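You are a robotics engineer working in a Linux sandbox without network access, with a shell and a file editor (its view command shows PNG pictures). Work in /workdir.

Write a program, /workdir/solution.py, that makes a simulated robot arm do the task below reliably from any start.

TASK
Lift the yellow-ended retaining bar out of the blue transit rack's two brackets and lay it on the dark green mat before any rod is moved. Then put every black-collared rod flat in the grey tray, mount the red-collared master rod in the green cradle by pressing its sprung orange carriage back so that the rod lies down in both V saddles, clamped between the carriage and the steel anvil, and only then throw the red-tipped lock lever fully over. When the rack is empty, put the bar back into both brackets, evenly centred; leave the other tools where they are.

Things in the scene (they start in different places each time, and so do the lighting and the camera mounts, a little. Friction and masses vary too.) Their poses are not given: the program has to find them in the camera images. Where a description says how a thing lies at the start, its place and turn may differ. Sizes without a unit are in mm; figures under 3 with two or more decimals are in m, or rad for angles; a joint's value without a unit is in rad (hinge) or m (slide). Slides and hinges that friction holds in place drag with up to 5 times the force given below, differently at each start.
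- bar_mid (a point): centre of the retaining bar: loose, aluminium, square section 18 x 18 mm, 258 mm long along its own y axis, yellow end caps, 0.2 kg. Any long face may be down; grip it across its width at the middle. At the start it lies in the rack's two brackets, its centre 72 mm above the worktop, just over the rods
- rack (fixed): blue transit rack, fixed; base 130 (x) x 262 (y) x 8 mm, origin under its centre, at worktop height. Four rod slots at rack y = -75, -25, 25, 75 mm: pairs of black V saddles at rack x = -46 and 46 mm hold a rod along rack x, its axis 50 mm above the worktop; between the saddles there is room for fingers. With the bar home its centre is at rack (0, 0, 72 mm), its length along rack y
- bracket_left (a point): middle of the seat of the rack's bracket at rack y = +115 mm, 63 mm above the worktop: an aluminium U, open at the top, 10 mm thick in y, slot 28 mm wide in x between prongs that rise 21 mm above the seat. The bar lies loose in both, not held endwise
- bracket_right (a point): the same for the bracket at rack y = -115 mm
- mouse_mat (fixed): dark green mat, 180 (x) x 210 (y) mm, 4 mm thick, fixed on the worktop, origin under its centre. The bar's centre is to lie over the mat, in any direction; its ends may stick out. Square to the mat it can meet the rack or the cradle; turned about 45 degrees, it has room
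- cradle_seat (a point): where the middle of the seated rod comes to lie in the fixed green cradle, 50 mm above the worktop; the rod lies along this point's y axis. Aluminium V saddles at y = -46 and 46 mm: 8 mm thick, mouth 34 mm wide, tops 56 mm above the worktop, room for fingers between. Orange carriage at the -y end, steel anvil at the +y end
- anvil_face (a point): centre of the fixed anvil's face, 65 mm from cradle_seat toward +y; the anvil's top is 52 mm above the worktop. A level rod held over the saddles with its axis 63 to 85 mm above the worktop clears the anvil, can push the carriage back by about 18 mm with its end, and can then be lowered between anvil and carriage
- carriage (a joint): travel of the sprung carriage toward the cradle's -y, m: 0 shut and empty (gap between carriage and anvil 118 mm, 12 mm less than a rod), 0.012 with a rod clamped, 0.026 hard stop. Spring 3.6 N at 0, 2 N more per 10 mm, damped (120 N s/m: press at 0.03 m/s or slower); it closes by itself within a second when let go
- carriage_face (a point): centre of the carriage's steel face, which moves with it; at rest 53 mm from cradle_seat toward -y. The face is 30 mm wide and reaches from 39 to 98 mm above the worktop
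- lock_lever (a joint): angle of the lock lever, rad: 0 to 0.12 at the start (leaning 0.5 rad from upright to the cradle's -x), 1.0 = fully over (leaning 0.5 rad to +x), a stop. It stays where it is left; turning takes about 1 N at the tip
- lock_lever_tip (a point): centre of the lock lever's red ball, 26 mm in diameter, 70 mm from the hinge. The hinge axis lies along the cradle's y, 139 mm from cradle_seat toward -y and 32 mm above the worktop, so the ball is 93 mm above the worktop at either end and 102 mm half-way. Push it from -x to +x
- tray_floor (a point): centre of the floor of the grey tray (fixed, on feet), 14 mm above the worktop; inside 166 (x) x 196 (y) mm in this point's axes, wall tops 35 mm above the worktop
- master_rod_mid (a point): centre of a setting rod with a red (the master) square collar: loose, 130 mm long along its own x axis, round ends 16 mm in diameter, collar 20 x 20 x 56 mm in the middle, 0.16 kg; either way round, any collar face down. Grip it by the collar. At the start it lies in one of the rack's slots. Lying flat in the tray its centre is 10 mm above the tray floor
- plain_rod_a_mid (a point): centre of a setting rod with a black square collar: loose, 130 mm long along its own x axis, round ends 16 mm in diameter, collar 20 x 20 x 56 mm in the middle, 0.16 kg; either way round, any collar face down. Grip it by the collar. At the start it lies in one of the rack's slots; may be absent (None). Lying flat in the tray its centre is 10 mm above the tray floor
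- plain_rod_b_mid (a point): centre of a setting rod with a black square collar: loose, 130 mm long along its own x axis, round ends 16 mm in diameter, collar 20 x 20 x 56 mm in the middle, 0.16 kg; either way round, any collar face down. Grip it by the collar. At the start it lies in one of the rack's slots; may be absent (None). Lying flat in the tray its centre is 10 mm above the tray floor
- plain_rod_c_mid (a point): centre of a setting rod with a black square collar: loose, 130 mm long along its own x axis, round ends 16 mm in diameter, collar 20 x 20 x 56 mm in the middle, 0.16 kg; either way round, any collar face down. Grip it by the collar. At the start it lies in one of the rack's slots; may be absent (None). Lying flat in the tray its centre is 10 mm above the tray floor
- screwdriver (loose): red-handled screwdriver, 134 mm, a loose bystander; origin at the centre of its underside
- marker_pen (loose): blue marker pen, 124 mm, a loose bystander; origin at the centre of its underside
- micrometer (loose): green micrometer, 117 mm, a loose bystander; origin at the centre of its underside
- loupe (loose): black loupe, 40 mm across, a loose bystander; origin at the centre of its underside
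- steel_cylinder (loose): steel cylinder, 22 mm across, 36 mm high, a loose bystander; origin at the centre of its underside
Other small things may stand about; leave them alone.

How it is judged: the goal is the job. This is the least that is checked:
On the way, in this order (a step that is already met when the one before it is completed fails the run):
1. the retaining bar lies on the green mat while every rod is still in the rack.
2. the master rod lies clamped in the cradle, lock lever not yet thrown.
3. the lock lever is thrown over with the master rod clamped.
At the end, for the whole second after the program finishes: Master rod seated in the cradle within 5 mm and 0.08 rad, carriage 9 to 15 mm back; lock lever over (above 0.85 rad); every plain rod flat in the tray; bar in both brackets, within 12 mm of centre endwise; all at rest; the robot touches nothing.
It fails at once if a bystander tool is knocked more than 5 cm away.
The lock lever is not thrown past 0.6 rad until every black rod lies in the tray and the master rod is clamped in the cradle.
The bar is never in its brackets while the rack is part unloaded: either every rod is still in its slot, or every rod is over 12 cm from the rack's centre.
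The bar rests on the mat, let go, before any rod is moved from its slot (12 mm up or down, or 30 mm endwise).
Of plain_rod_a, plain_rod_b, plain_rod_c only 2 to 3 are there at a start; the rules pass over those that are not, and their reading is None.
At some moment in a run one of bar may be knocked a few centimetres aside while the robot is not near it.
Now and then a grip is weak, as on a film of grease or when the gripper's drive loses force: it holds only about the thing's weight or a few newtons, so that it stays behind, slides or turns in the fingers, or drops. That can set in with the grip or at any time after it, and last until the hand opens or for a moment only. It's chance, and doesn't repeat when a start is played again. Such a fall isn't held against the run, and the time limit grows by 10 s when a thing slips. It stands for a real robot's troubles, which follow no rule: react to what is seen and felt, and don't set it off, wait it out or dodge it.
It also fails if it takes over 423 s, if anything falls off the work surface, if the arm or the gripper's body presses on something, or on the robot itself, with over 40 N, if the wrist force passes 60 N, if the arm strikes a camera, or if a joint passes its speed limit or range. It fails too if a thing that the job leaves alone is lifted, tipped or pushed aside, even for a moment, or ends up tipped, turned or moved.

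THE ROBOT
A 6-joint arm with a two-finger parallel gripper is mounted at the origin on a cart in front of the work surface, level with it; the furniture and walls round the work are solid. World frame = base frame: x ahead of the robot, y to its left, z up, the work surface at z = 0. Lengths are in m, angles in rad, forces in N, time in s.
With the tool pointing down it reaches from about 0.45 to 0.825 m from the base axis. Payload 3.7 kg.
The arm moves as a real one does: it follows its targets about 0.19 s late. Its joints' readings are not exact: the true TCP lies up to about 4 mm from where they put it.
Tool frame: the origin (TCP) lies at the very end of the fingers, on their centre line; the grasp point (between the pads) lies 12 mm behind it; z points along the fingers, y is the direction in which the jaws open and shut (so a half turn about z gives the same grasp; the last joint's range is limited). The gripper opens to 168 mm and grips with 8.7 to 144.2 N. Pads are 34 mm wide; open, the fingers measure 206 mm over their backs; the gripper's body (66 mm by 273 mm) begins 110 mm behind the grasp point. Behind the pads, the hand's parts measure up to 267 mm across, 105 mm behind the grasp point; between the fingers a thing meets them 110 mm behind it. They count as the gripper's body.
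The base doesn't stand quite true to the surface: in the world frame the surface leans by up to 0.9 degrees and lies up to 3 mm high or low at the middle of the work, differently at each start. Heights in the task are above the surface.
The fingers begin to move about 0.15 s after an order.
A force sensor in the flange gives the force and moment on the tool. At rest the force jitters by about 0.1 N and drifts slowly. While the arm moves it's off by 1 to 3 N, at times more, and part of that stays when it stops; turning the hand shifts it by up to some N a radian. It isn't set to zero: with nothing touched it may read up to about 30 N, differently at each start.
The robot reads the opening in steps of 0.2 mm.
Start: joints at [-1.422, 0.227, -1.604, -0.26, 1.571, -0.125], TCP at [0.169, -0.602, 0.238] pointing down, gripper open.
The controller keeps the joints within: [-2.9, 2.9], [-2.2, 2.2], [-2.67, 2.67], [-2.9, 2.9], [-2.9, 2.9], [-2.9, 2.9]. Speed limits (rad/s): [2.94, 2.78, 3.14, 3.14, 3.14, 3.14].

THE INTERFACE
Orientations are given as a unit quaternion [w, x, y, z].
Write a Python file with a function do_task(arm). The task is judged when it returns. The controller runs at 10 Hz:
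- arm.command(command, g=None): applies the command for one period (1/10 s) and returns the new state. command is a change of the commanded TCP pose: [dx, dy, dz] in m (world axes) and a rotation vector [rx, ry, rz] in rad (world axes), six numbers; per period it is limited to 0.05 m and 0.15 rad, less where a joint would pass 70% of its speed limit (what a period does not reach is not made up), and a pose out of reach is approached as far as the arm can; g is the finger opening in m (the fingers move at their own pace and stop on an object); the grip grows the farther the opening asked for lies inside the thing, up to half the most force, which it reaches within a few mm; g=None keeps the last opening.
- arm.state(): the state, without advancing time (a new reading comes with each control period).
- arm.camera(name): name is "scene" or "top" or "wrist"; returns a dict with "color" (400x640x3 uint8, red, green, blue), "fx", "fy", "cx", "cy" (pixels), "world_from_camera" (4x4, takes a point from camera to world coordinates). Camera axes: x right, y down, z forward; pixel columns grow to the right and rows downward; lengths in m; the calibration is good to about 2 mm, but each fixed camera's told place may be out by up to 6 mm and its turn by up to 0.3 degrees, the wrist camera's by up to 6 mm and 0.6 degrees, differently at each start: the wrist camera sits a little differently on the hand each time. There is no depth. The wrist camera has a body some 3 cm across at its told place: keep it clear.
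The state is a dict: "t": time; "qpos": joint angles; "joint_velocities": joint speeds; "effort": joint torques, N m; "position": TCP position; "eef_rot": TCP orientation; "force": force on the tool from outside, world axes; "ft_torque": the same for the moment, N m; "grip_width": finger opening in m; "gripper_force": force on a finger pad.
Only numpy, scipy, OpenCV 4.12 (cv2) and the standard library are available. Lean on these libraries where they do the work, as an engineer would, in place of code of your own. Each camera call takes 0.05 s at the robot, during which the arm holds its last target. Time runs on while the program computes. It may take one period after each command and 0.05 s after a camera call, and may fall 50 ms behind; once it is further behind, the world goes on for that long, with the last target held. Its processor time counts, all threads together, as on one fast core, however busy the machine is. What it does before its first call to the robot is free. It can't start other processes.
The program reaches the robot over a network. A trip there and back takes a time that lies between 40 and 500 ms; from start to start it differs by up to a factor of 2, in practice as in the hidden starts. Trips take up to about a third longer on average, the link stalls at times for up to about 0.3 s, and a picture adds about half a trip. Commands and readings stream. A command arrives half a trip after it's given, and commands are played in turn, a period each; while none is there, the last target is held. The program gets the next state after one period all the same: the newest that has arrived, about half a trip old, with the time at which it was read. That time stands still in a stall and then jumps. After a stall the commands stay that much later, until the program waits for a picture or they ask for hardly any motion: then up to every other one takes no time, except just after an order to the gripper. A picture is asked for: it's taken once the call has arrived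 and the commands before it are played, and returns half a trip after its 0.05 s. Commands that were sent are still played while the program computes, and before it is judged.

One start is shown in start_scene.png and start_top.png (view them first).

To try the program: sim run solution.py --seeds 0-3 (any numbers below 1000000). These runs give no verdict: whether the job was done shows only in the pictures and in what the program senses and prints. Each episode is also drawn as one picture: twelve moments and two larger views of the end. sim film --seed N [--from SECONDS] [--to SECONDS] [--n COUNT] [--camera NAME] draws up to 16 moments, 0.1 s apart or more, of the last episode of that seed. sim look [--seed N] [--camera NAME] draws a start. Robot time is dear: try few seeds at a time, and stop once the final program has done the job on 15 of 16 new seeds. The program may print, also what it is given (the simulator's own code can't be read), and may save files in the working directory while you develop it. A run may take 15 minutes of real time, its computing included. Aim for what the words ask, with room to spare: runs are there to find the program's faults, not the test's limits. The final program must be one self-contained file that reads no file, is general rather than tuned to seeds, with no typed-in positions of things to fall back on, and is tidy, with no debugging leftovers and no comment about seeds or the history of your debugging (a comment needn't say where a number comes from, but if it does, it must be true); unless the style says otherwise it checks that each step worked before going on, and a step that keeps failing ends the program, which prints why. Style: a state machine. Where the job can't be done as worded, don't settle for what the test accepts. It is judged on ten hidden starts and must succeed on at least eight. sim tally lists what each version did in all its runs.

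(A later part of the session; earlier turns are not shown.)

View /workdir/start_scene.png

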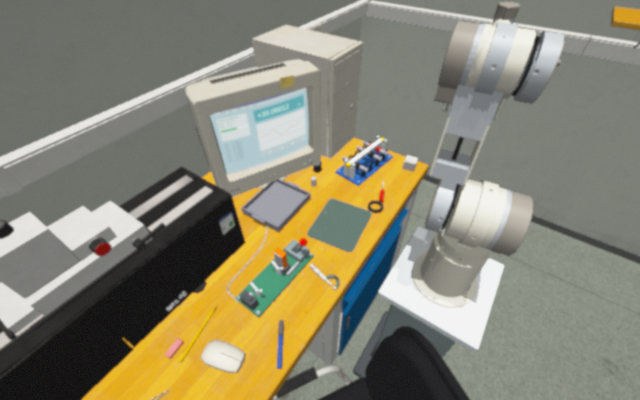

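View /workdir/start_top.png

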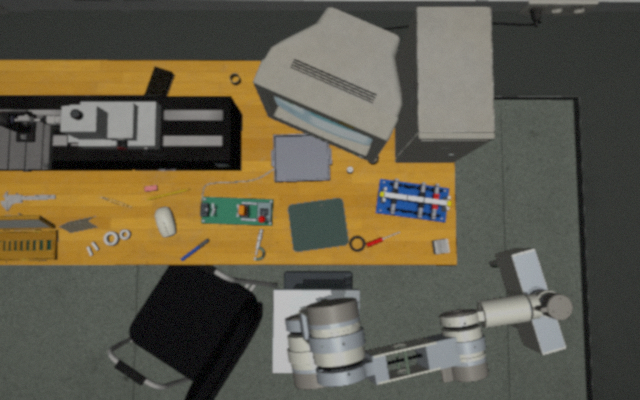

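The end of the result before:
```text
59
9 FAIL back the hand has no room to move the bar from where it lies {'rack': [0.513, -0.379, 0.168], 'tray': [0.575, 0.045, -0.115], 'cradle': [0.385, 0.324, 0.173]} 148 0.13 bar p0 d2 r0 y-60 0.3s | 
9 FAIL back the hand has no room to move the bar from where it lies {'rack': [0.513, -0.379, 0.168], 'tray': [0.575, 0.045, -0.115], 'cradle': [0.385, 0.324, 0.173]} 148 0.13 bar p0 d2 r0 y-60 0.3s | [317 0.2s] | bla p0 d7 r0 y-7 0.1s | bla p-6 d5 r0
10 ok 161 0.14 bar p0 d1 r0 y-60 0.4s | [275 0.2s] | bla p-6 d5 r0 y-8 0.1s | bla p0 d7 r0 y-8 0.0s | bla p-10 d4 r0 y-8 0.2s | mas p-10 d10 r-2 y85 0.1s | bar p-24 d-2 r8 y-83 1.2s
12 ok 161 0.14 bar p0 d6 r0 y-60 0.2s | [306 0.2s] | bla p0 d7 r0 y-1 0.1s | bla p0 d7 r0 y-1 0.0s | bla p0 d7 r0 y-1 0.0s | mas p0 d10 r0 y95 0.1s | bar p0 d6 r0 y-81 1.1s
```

```bash
cd /workdir; time sim run solution.py --seeds 100-103 2>&1 | tee val_a.txt | grep -v "  CHECK_"
```

```text
seed 100: ran (270.42 s, 16.8 s of it while the program computed)
  peaks (forces smoothed over 0.04 s; joint_speed as a share of its limit): {'wrist_N': 19.04, 'joint_speed': 0.45}
  printed:
       2.3 s  SURVEY
      26.4 s  LAY_BAR_ON_MAT
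      63.0 s  STOW_PLAIN_ROD
      96.0 s  STOW_PLAIN_ROD
     128.7 s  STOW_PLAIN_ROD
     161.7 s  MOUNT_MASTER
     211.7 s  THROW_LEVER
     238.4 s  RETURN_BAR
     267.4 s  DONE
seed 101: ran (273.84 s, 16.74 s of it while the program computed)
  peaks (forces smoothed over 0.04 s; joint_speed as a share of its limit): {'wrist_N': 30.8, 'joint_speed': 0.45}
  printed:
       2.5 s  SURVEY
      28.6 s  LAY_BAR_ON_MAT
      64.4 s  STOW_PLAIN_ROD
      97.7 s  STOW_PLAIN_ROD
     131.1 s  STOW_PLAIN_ROD
     164.8 s  MOUNT_MASTER
     214.2 s  THROW_LEVER
     240.6 s  RETURN_BAR
     270.9 s  DONE
seed 102: ran (287.49 s, 17.06 s of it while the program computed)
  peaks (forces smoothed over 0.04 s; joint_speed as a share of its limit): {'wrist_N': 32.31, 'joint_speed': 0.45}
  printed:
       2.6 s  SURVEY
      31.1 s  LAY_BAR_ON_MAT
      62.5 s  LAY_BAR_ON_MAT
     101.7 s  STOW_PLAIN_ROD
     137.2 s  STOW_PLAIN_ROD
     173.0 s  MOUNT_MASTER
     223.9 s  THROW_LEVER
     252.5 s  RETURN_BAR
     284.2 s  DONE
seed 103: ran (249.77 s, 15.62 s of it while the program computed)
  peaks (forces smoothed over 0.04 s; joint_speed as a share of its limit): {'wrist_N': 32.2, 'joint_speed': 0.44}
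  printed:
       2.6 s  SURVEY
      28.7 s  LAY_BAR_ON_MAT
      66.1 s  STOW_PLAIN_ROD
     101.2 s  STOW_PLAIN_ROD
     136.0 s  MOUNT_MASTER
     187.5 s  THROW_LEVER
     215.6 s  RETURN_BAR
     246.7 s  DONE
seed 100 drawn, picture: /workdir/pics/film_27_100.png
seed 101 drawn, picture: /workdir/pics/film_27_101.png
seed 102 drawn, picture: /workdir/pics/film_27_102.png
seed 103 drawn, picture: /workdir/pics/film_27_103.png
4 run

real	5m50.400s
user	0m0.025s
sys	0m0.002s
```

```bash
cd /workdir; cat > ends.py <<'E'
import cv2,sys,glob,numpy as np
o=[]
for s in sys.argv[1:]:
    f=max(glob.glob(f'pics/film_*_{s}.png'),key=lambda f:int(f.split('_')[1]));im=cv2.imread(f)
    o.append(cv2.putText(np.hstack([cv2.resize(im[675:,:600],(480,360)),cv2.resize(im[810:990,720:1080],(720,360),interpolation=cv2.INTER_CUBIC)]),s,(5,50),0,1,(255,0,255),2))
cv2.imwrite('m.png',np.vstack(o))
E
python ends.py 100 101 102 103; sim tally | tail -2
```

View /workdir/m.png

```text
version 14, dev.py: 2 runs, on seeds 23-24; peak wrist force 25 N, highest fall 82 mm, largest shift of a thing to be left alone 0 mm
version 15, solution.py as it stands: 4 runs, on seeds 100-103; peak wrist force 32 N, highest fall 0 mm, largest shift of a thing to be left alone 0 mm
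```

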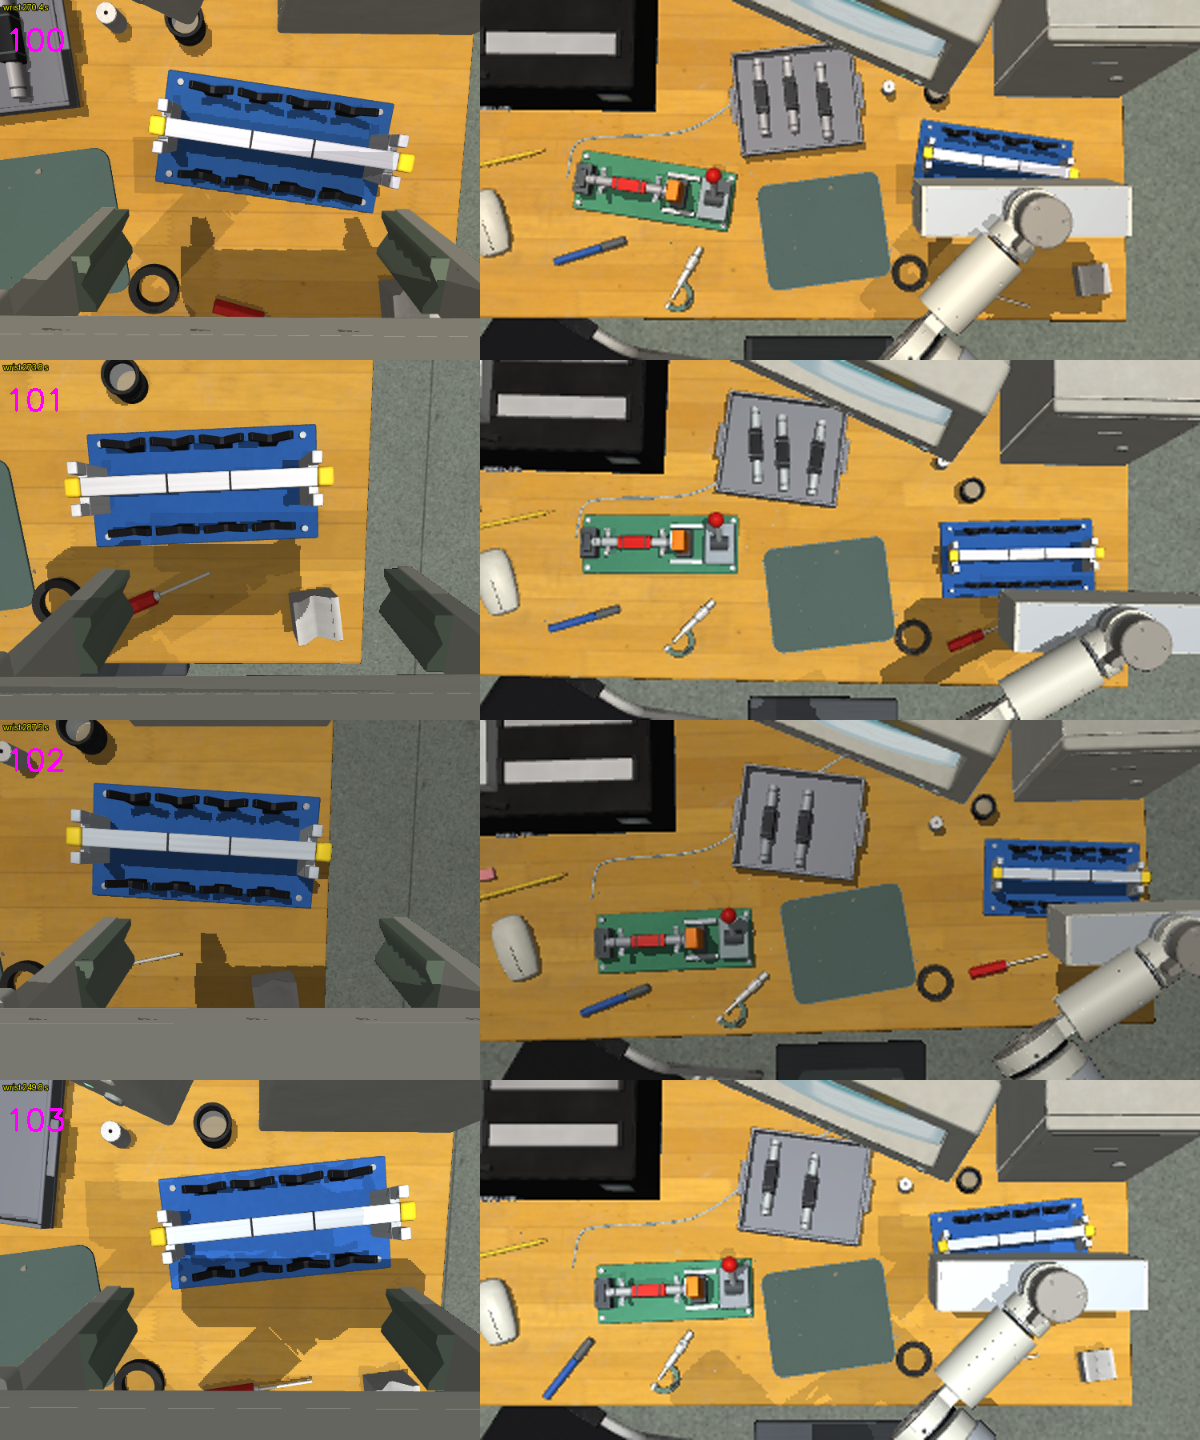

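```bash
cd /workdir; sim run solution.py --seeds 104-109 2>&1 | tee val_b.txt | grep -v "  CHECK_"; python ends.py 104 105 106 107 108 109; sim tally | tail -1
```

```text
seed 104: ran (257.82 s, 14.8 s of it while the program computed)
  peaks (forces smoothed over 0.04 s; joint_speed as a share of its limit): {'wrist_N': 35.01, 'joint_speed': 0.41}
  printed:
       2.8 s  SURVEY
      29.9 s  LAY_BAR_ON_MAT
      69.8 s  STOW_PLAIN_ROD
     106.5 s  STOW_PLAIN_ROD
     143.1 s  MOUNT_MASTER
     192.1 s  THROW_LEVER
     221.3 s  RETURN_BAR
     254.5 s  DONE
seed 105: ran (231.04 s, 14.42 s of it while the program computed)
  peaks (forces smoothed over 0.04 s; joint_speed as a share of its limit): {'wrist_N': 17.11, 'joint_speed': 0.44}
  printed:
       2.2 s  SURVEY
      26.1 s  LAY_BAR_ON_MAT
      61.4 s  STOW_PLAIN_ROD
      93.6 s  STOW_PLAIN_ROD
     125.2 s  MOUNT_MASTER
     173.1 s  THROW_LEVER
     199.3 s  RETURN_BAR
     228.2 s  DONE
seed 106: ran (394.65 s, 23.24 s of it while the program computed)
  peaks (forces smoothed over 0.04 s; joint_speed as a share of its limit): {'wrist_N': 29.04, 'joint_speed': 0.43}
  printed:
       2.9 s  SURVEY
      28.6 s  LAY_BAR_ON_MAT
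      68.2 s  STOW_PLAIN_ROD
     103.0 s  STOW_PLAIN_ROD
     138.2 s  MOUNT_MASTER
     190.1 s  MOUNT_MASTER
     241.7 s  MOUNT_MASTER
     292.9 s  MOUNT_MASTER
     343.3 s  MOUNT_MASTER
     391.7 s  giving up, CHECK_MASTER keeps failing: the master rod is not seated in the cradle
     391.7 s  FAILED
seed 107: ran (265.58 s, 15.88 s of it while the program computed)
  peaks (forces smoothed over 0.04 s; joint_speed as a share of its limit): {'wrist_N': 22.6, 'joint_speed': 0.4}
  printed:
       2.3 s  SURVEY
      28.7 s  LAY_BAR_ON_MAT
      64.6 s  STOW_PLAIN_ROD
      97.1 s  STOW_PLAIN_ROD
     129.3 s  STOW_PLAIN_ROD
     162.8 s  MOUNT_MASTER
     207.5 s  THROW_LEVER
     233.9 s  RETURN_BAR
     262.8 s  DONE
seed 108: ran (270.58 s, 16.47 s of it while the program computed)
  peaks (forces smoothed over 0.04 s; joint_speed as a share of its limit): {'wrist_N': 19.82, 'joint_speed': 0.45}
  printed:
       2.3 s  SURVEY
      27.9 s  LAY_BAR_ON_MAT
      63.2 s  STOW_PLAIN_ROD
      95.5 s  STOW_PLAIN_ROD
     128.0 s  STOW_PLAIN_ROD
     160.4 s  MOUNT_MASTER
     212.2 s  THROW_LEVER
     238.7 s  RETURN_BAR
     267.7 s  DONE
seed 109: ran (327.52 s, 25.18 s of it while the program computed)
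  peaks (forces smoothed over 0.04 s; joint_speed as a share of its limit): {'wrist_N': 17.67, 'joint_speed': 0.45}
  printed:
       2.5 s  SURVEY
      26.5 s  LAY_BAR_ON_MAT
      63.2 s  STOW_PLAIN_ROD
     104.4 s  STOW_PLAIN_ROD
     140.5 s  STOW_PLAIN_ROD
     181.5 s  STOW_PLAIN_ROD
     217.0 s  MOUNT_MASTER
     267.3 s  THROW_LEVER
     293.6 s  RETURN_BAR
     324.6 s  DONE
seed 104 drawn, picture: /workdir/pics/film_33_104.png
seed 105 drawn, picture: /workdir/pics/film_33_105.png
seed 106 drawn, picture: /workdir/pics/film_33_106.png
seed 107 drawn, picture: /workdir/pics/film_33_107.png
seed 108 drawn, picture: /workdir/pics/film_33_108.png
seed 109 drawn, picture: /workdir/pics/film_33_109.png
6 run
version 15, solution.py as it stands: 10 runs, on seeds 100-109; peak wrist force 35 N, highest fall 0 mm, largest shift of a thing to be left alone 0 mm
```

View /workdir/m.png

```bash
cd /workdir; cp solution.py v15.py; cat solution.py hook.py > dev.py; cat >> dev.py <<'E'
_cm=Job.check_master
def _check_master(j):
    j.calls=getattr(j,'calls',0)+1
    if j.calls==1 and j.plain_count==3: return State.FAILED
    r=_cm(j)
    return State.FAILED if j.calls==2 else r
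Job.check_master=_check_master
E
sim run dev.py --seeds 106,109 2>&1 | cut -c1-170
```

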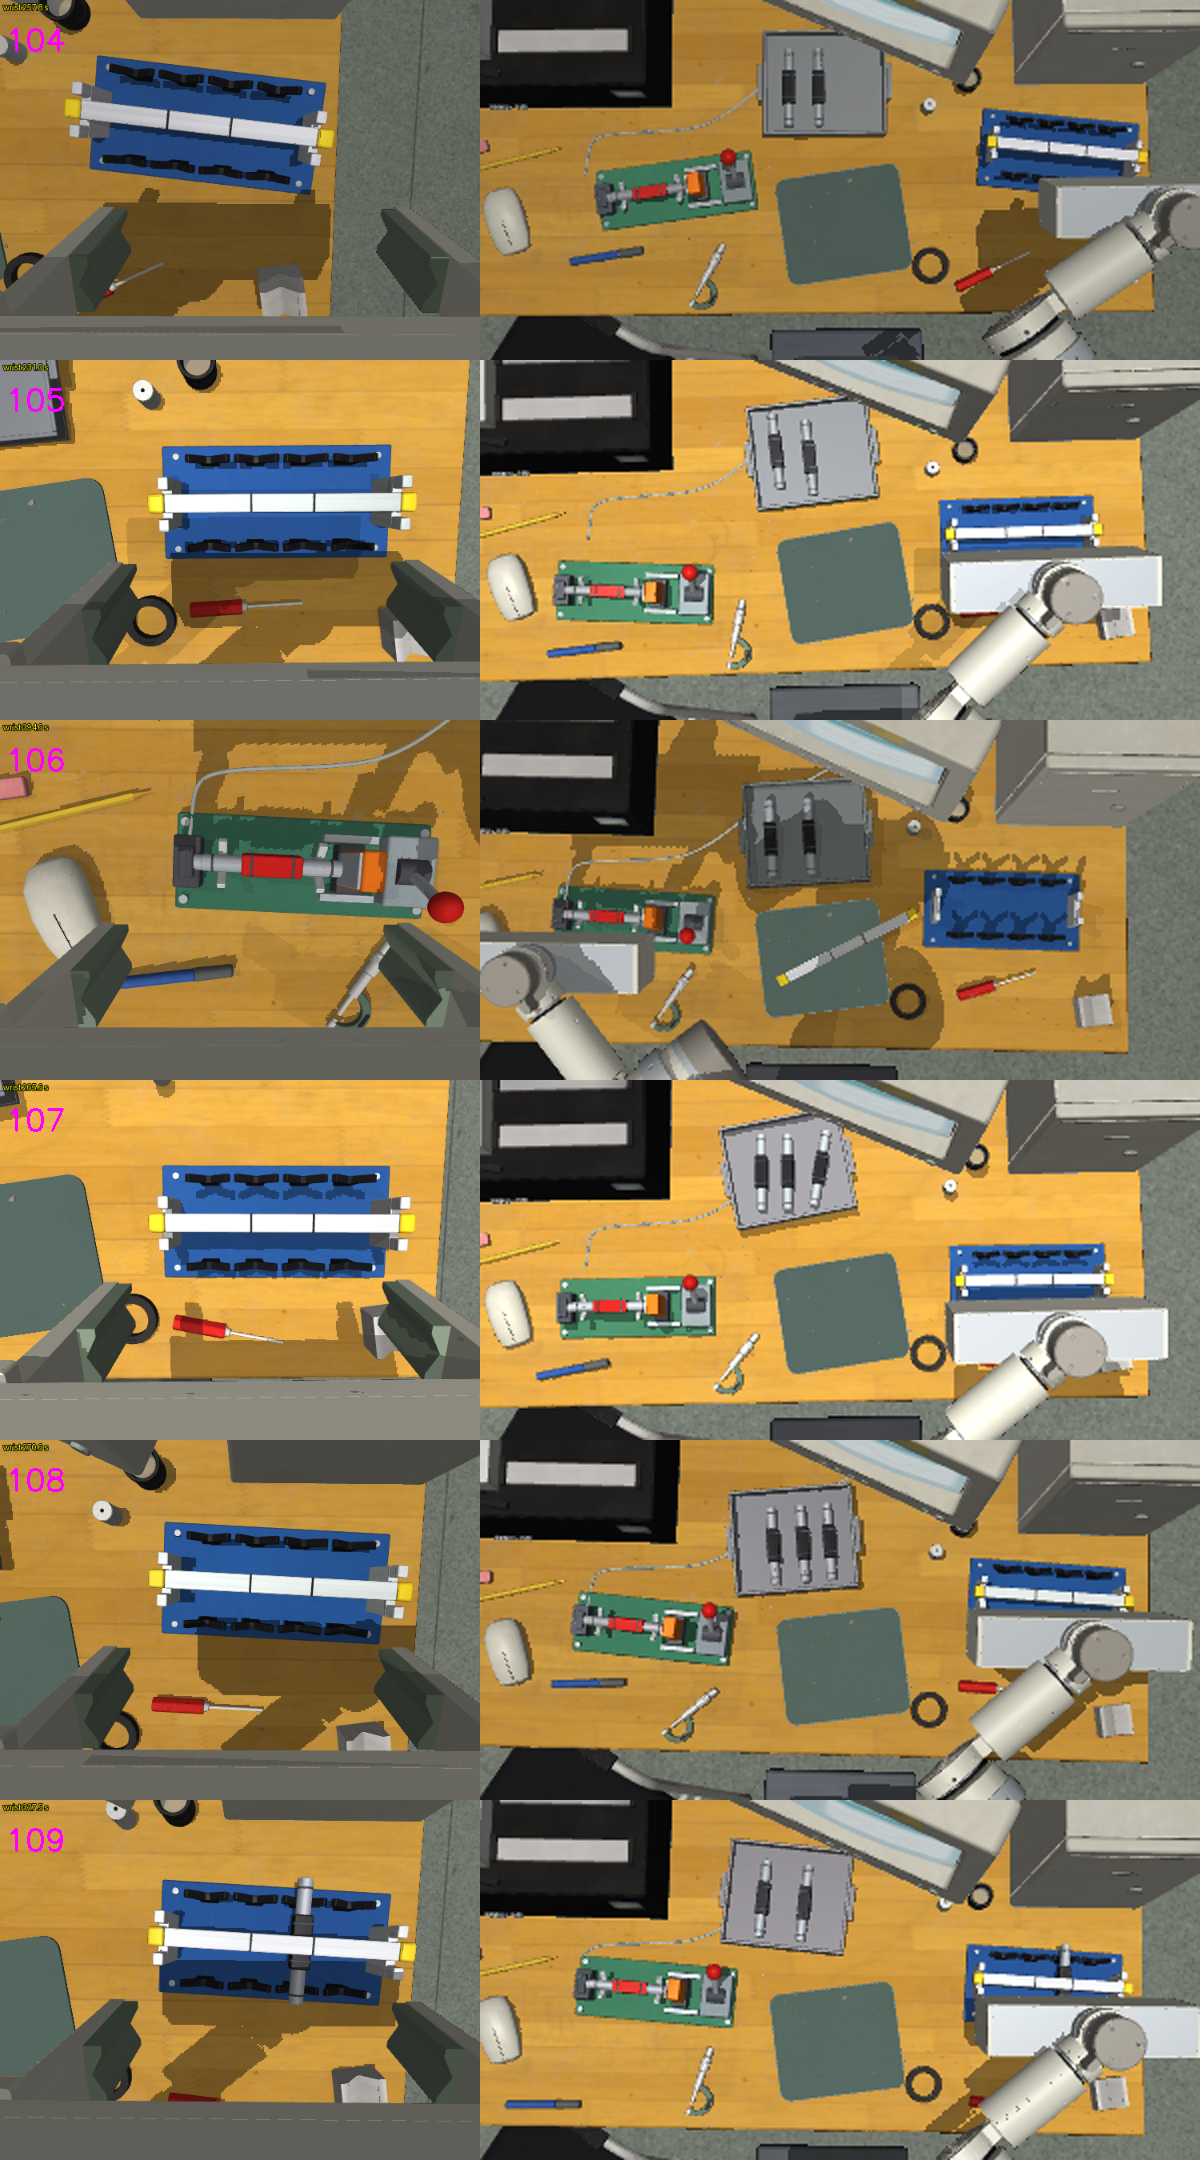

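```text
seed 106: ran (195.61 s, 12.8 s of it while the program computed)
  peaks (forces smoothed over 0.04 s; joint_speed as a share of its limit): {'wrist_N': 28.13, 'joint_speed': 0.43}
  printed:
    d/r_bd525
       2.9 s  SURVEY
          cal [ -1.0849   8.2442  -1.2349  -2.3142  -0.4687   1.3174  -1.2979   3.258    1.3285  -0.7906   4.1655 -10.0632   7.9649  -0.151  173.1192] 
          [ 0.4765 -0.3098 -0.0136  0.3917 -0.0064  0.136   0.6017  0.0237  0.0739  0.4504  0.3063 -0.0472]
      29.4 s  CHECK_BAR_ON_MAT
          see bar rack (-0.5,-2.6,70.2) yaw -90.1 pitch 0.2 score 1.34
      29.4 s  LAY_BAR_ON_MAT
          plan: hand yaw 89 tilt 0 slide 0.0 goal (421.7,-6.4,13.0) yaw 120.0 pitch 0.0
          closed w 17.8 f 18
          pitch 0 depth 6.0 goalroll 0 w 17.7 f 72
          lowered to 0.8 f 8
      55.3 s  CHECK_BAR_ON_MAT
          see bar mat (11.7,-44.8,10.7) yaw -70.1 pitch -0.2 score 1.11
      61.8 s  CHECK_PLAIN_RODS
          see black rod rack (-3.1,25.3,50.3) yaw -0.1 pitch 0.5 score 1.24
          see black rod rack (-2.8,-75.1,50.3) yaw -0.1 pitch -0.0 score 1.13
      69.3 s  STOW_PLAIN_ROD
          plan: hand yaw -1 tilt 0 slide 0.0 goal (589.3,82.9,24.0) yaw 4.2 pitch 0.0
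          closed w 20.0 f 18
          pitch 0 depth 7.0 goalroll 0 w 20.0 f 26
          lowered to 0.7 f 10
      92.8 s  CHECK_PLAIN_RODS
          see black rod tray (-7.9,59.2,27.2) yaw 0.7 pitch -1.0 score 0.68
          see black rod rack (-2.8,-75.2,50.1) yaw -0.1 pitch 0.0 score 1.13
     104.4 s  STOW_PLAIN_ROD
          plan: hand yaw -1 tilt 0 slide 0.0 goal (593.7,23.1,24.0) yaw 4.2 pitch 0.0
          closed w 20.0 f 19
          pitch 0 depth 7.0 goalroll 0 w 19.8 f 72
          lowered to 0.9 f 9
     127.9 s  CHECK_PLAIN_RODS
          see black rod tray (-7.9,-0.0,25.6) yaw -0.6 pitch 1.1 score 0.68
          see black rod tray (-7.8,59.1,27.2) yaw 0.7 pitch -0.9 score 0.67
     140.1 s  CHECK_MASTER
          see master rod rack (0.6,-24.9,51.3) yaw -0.1 pitch 0.6 score 1.35
     140.1 s  MOUNT_MASTER
          plan: hand yaw -1 tilt 0 slide 0.0 goal (451.9,336.3,50.0) yaw 87.3 pitch 0.0
          closed w 20.0 f 19
          pitch 0 depth 10.0 goalroll -6 w 19.8 f 72
          slide 0.5
          slide 0.5
     186.7 s  CHECK_MASTER
          see master rod seat (-0.3,4.9,48.7) yaw 90.0 pitch -0.5 score 1.20
     192.4 s  FAILED
seed 109: ran (247.48 s, 20.47 s of it while the program computed)
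  peaks (forces smoothed over 0.04 s; joint_speed as a share of its limit): {'wrist_N': 14.81, 'joint_speed': 0.4}
  printed:
    d/r_8a112
       2.6 s  SURVEY
          cal [ -4.2947  -2.572   -6.9838  -5.4756   0.4522   0.4614  -2.1005   3.3974   0.9185  -1.2263   5.1818  11.913    6.6418  -2.6572 188.2668] 
          [ 0.486  -0.3549 -0.0555  0.3921 -0.0068  0.1351  0.6327  0.0799 -0.0965  0.4718  0.2983 -0.0759]
      27.0 s  CHECK_BAR_ON_MAT
          see bar rack (-0.2,-1.3,70.8) yaw 90.0 pitch -1.0 score 1.28
      27.0 s  LAY_BAR_ON_MAT
          plan: hand yaw 87 tilt 4 slide 0.0 goal (407.1,-6.8,13.0) yaw 90.0 pitch 0.0
          closed w 18.0 f 14
      40.7 s  the bar slipped out of the fingers
      40.7 s  RECOVER
      42.1 s  CHECK_BAR_ON_MAT
          see bar rack (0.6,-1.0,71.5) yaw 90.0 pitch -0.5 score 1.28
      47.3 s  LAY_BAR_ON_MAT
          plan: hand yaw 87 tilt 4 slide 0.0 goal (407.1,-6.8,13.0) yaw 90.0 pitch 0.0
          closed w 18.2 f 32
          pitch 0 depth 5.0 goalroll 2 w 17.8 f 71
          lowered to 0.9 f 14
      70.1 s  CHECK_BAR_ON_MAT
          see bar mat (13.6,-1.9,11.5) yaw -97.7 pitch 0.1 score 1.36
      75.7 s  CHECK_PLAIN_RODS
          see black rod rack (2.8,75.2,51.1) yaw 0.4 pitch -1.3 score 0.85
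          see black rod rack (-0.4,-74.4,51.7) yaw 0.1 pitch 0.3 score 0.83
      82.6 s  STOW_PLAIN_ROD
          plan: hand yaw -3 tilt 0 slide 0.0 goal (628.6,120.5,24.0) yaw -5.5 pitch 0.0
          closed w 20.0 f 19
          pitch 0 depth 7.0 goalroll 0 w 19.8 f 72
          lowered to 0.9 f 10
     104.9 s  CHECK_PLAIN_RODS
          see black rod tray (-8.1,38.5,33.1) yaw 0.5 pitch -4.6 score 0.57
          see black rod rack (-0.5,-74.5,51.6) yaw 0.0 pitch 0.3 score 0.83
          see black rod tray (-7.8,39.9,28.4) yaw 0.1 pitch -2.2 score 0.53
     123.7 s  STOW_PLAIN_ROD
          see black rod tray (-8.2,39.9,29.9) yaw 0.0 pitch -3.1 score 0.53
          plan: hand yaw -5 tilt 0 slide 0.0 goal (628.6,120.5,24.0) yaw -5.5 pitch 0.0
          closed w 20.0 f 19
          pitch 0 depth 7.0 goalroll 0 w 19.8 f 72
          lowered to 0.9 f 9
     148.6 s  CHECK_PLAIN_RODS
          see black rod tray (-8.2,38.4,32.8) yaw 0.8 pitch -4.9 score 0.57
          see black rod rack (-0.5,-74.5,51.8) yaw -0.1 pitch 0.1 score 0.83
     159.8 s  STOW_PLAIN_ROD
          plan: hand yaw -3 tilt 6 slide 0.0 goal (621.9,50.9,24.0) yaw -5.5 pitch 0.0
          closed w 20.0 f 18
          pitch -6 depth 5.0 goalroll 0 w 19.8 f 72
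          lowered to 0.6 f 9
     182.0 s  CHECK_PLAIN_RODS
          see black rod tray (-8.2,38.4,32.8) yaw 0.7 pitch -4.8 score 0.56
          see black rod tray (-8.7,-29.7,29.7) yaw -0.5 pitch -5.0 score 0.55
     193.6 s  CHECK_MASTER
          see master rod rack (-2.7,25.4,52.4) yaw 0.0 pitch -0.7 score 1.37
     193.6 s  MOUNT_MASTER
          plan: hand yaw -3 tilt 0 slide 0.0 goal (474.1,328.3,50.0) yaw 85.7 pitch 0.0
          closed w 20.0 f 19
          pitch 0 depth 10.0 goalroll -16 w 19.8 f 72
          slide 0.5
          slide 0.0
     239.4 s  CHECK_MASTER
          see master rod seat (0.2,-0.3,49.7) yaw 90.0 pitch -1.0 score 1.22
     244.6 s  FAILED
seed 106 drawn, picture: /workdir/pics/film_35_106.png
seed 109 drawn, picture: /workdir/pics/film_35_109.png
2 run
```

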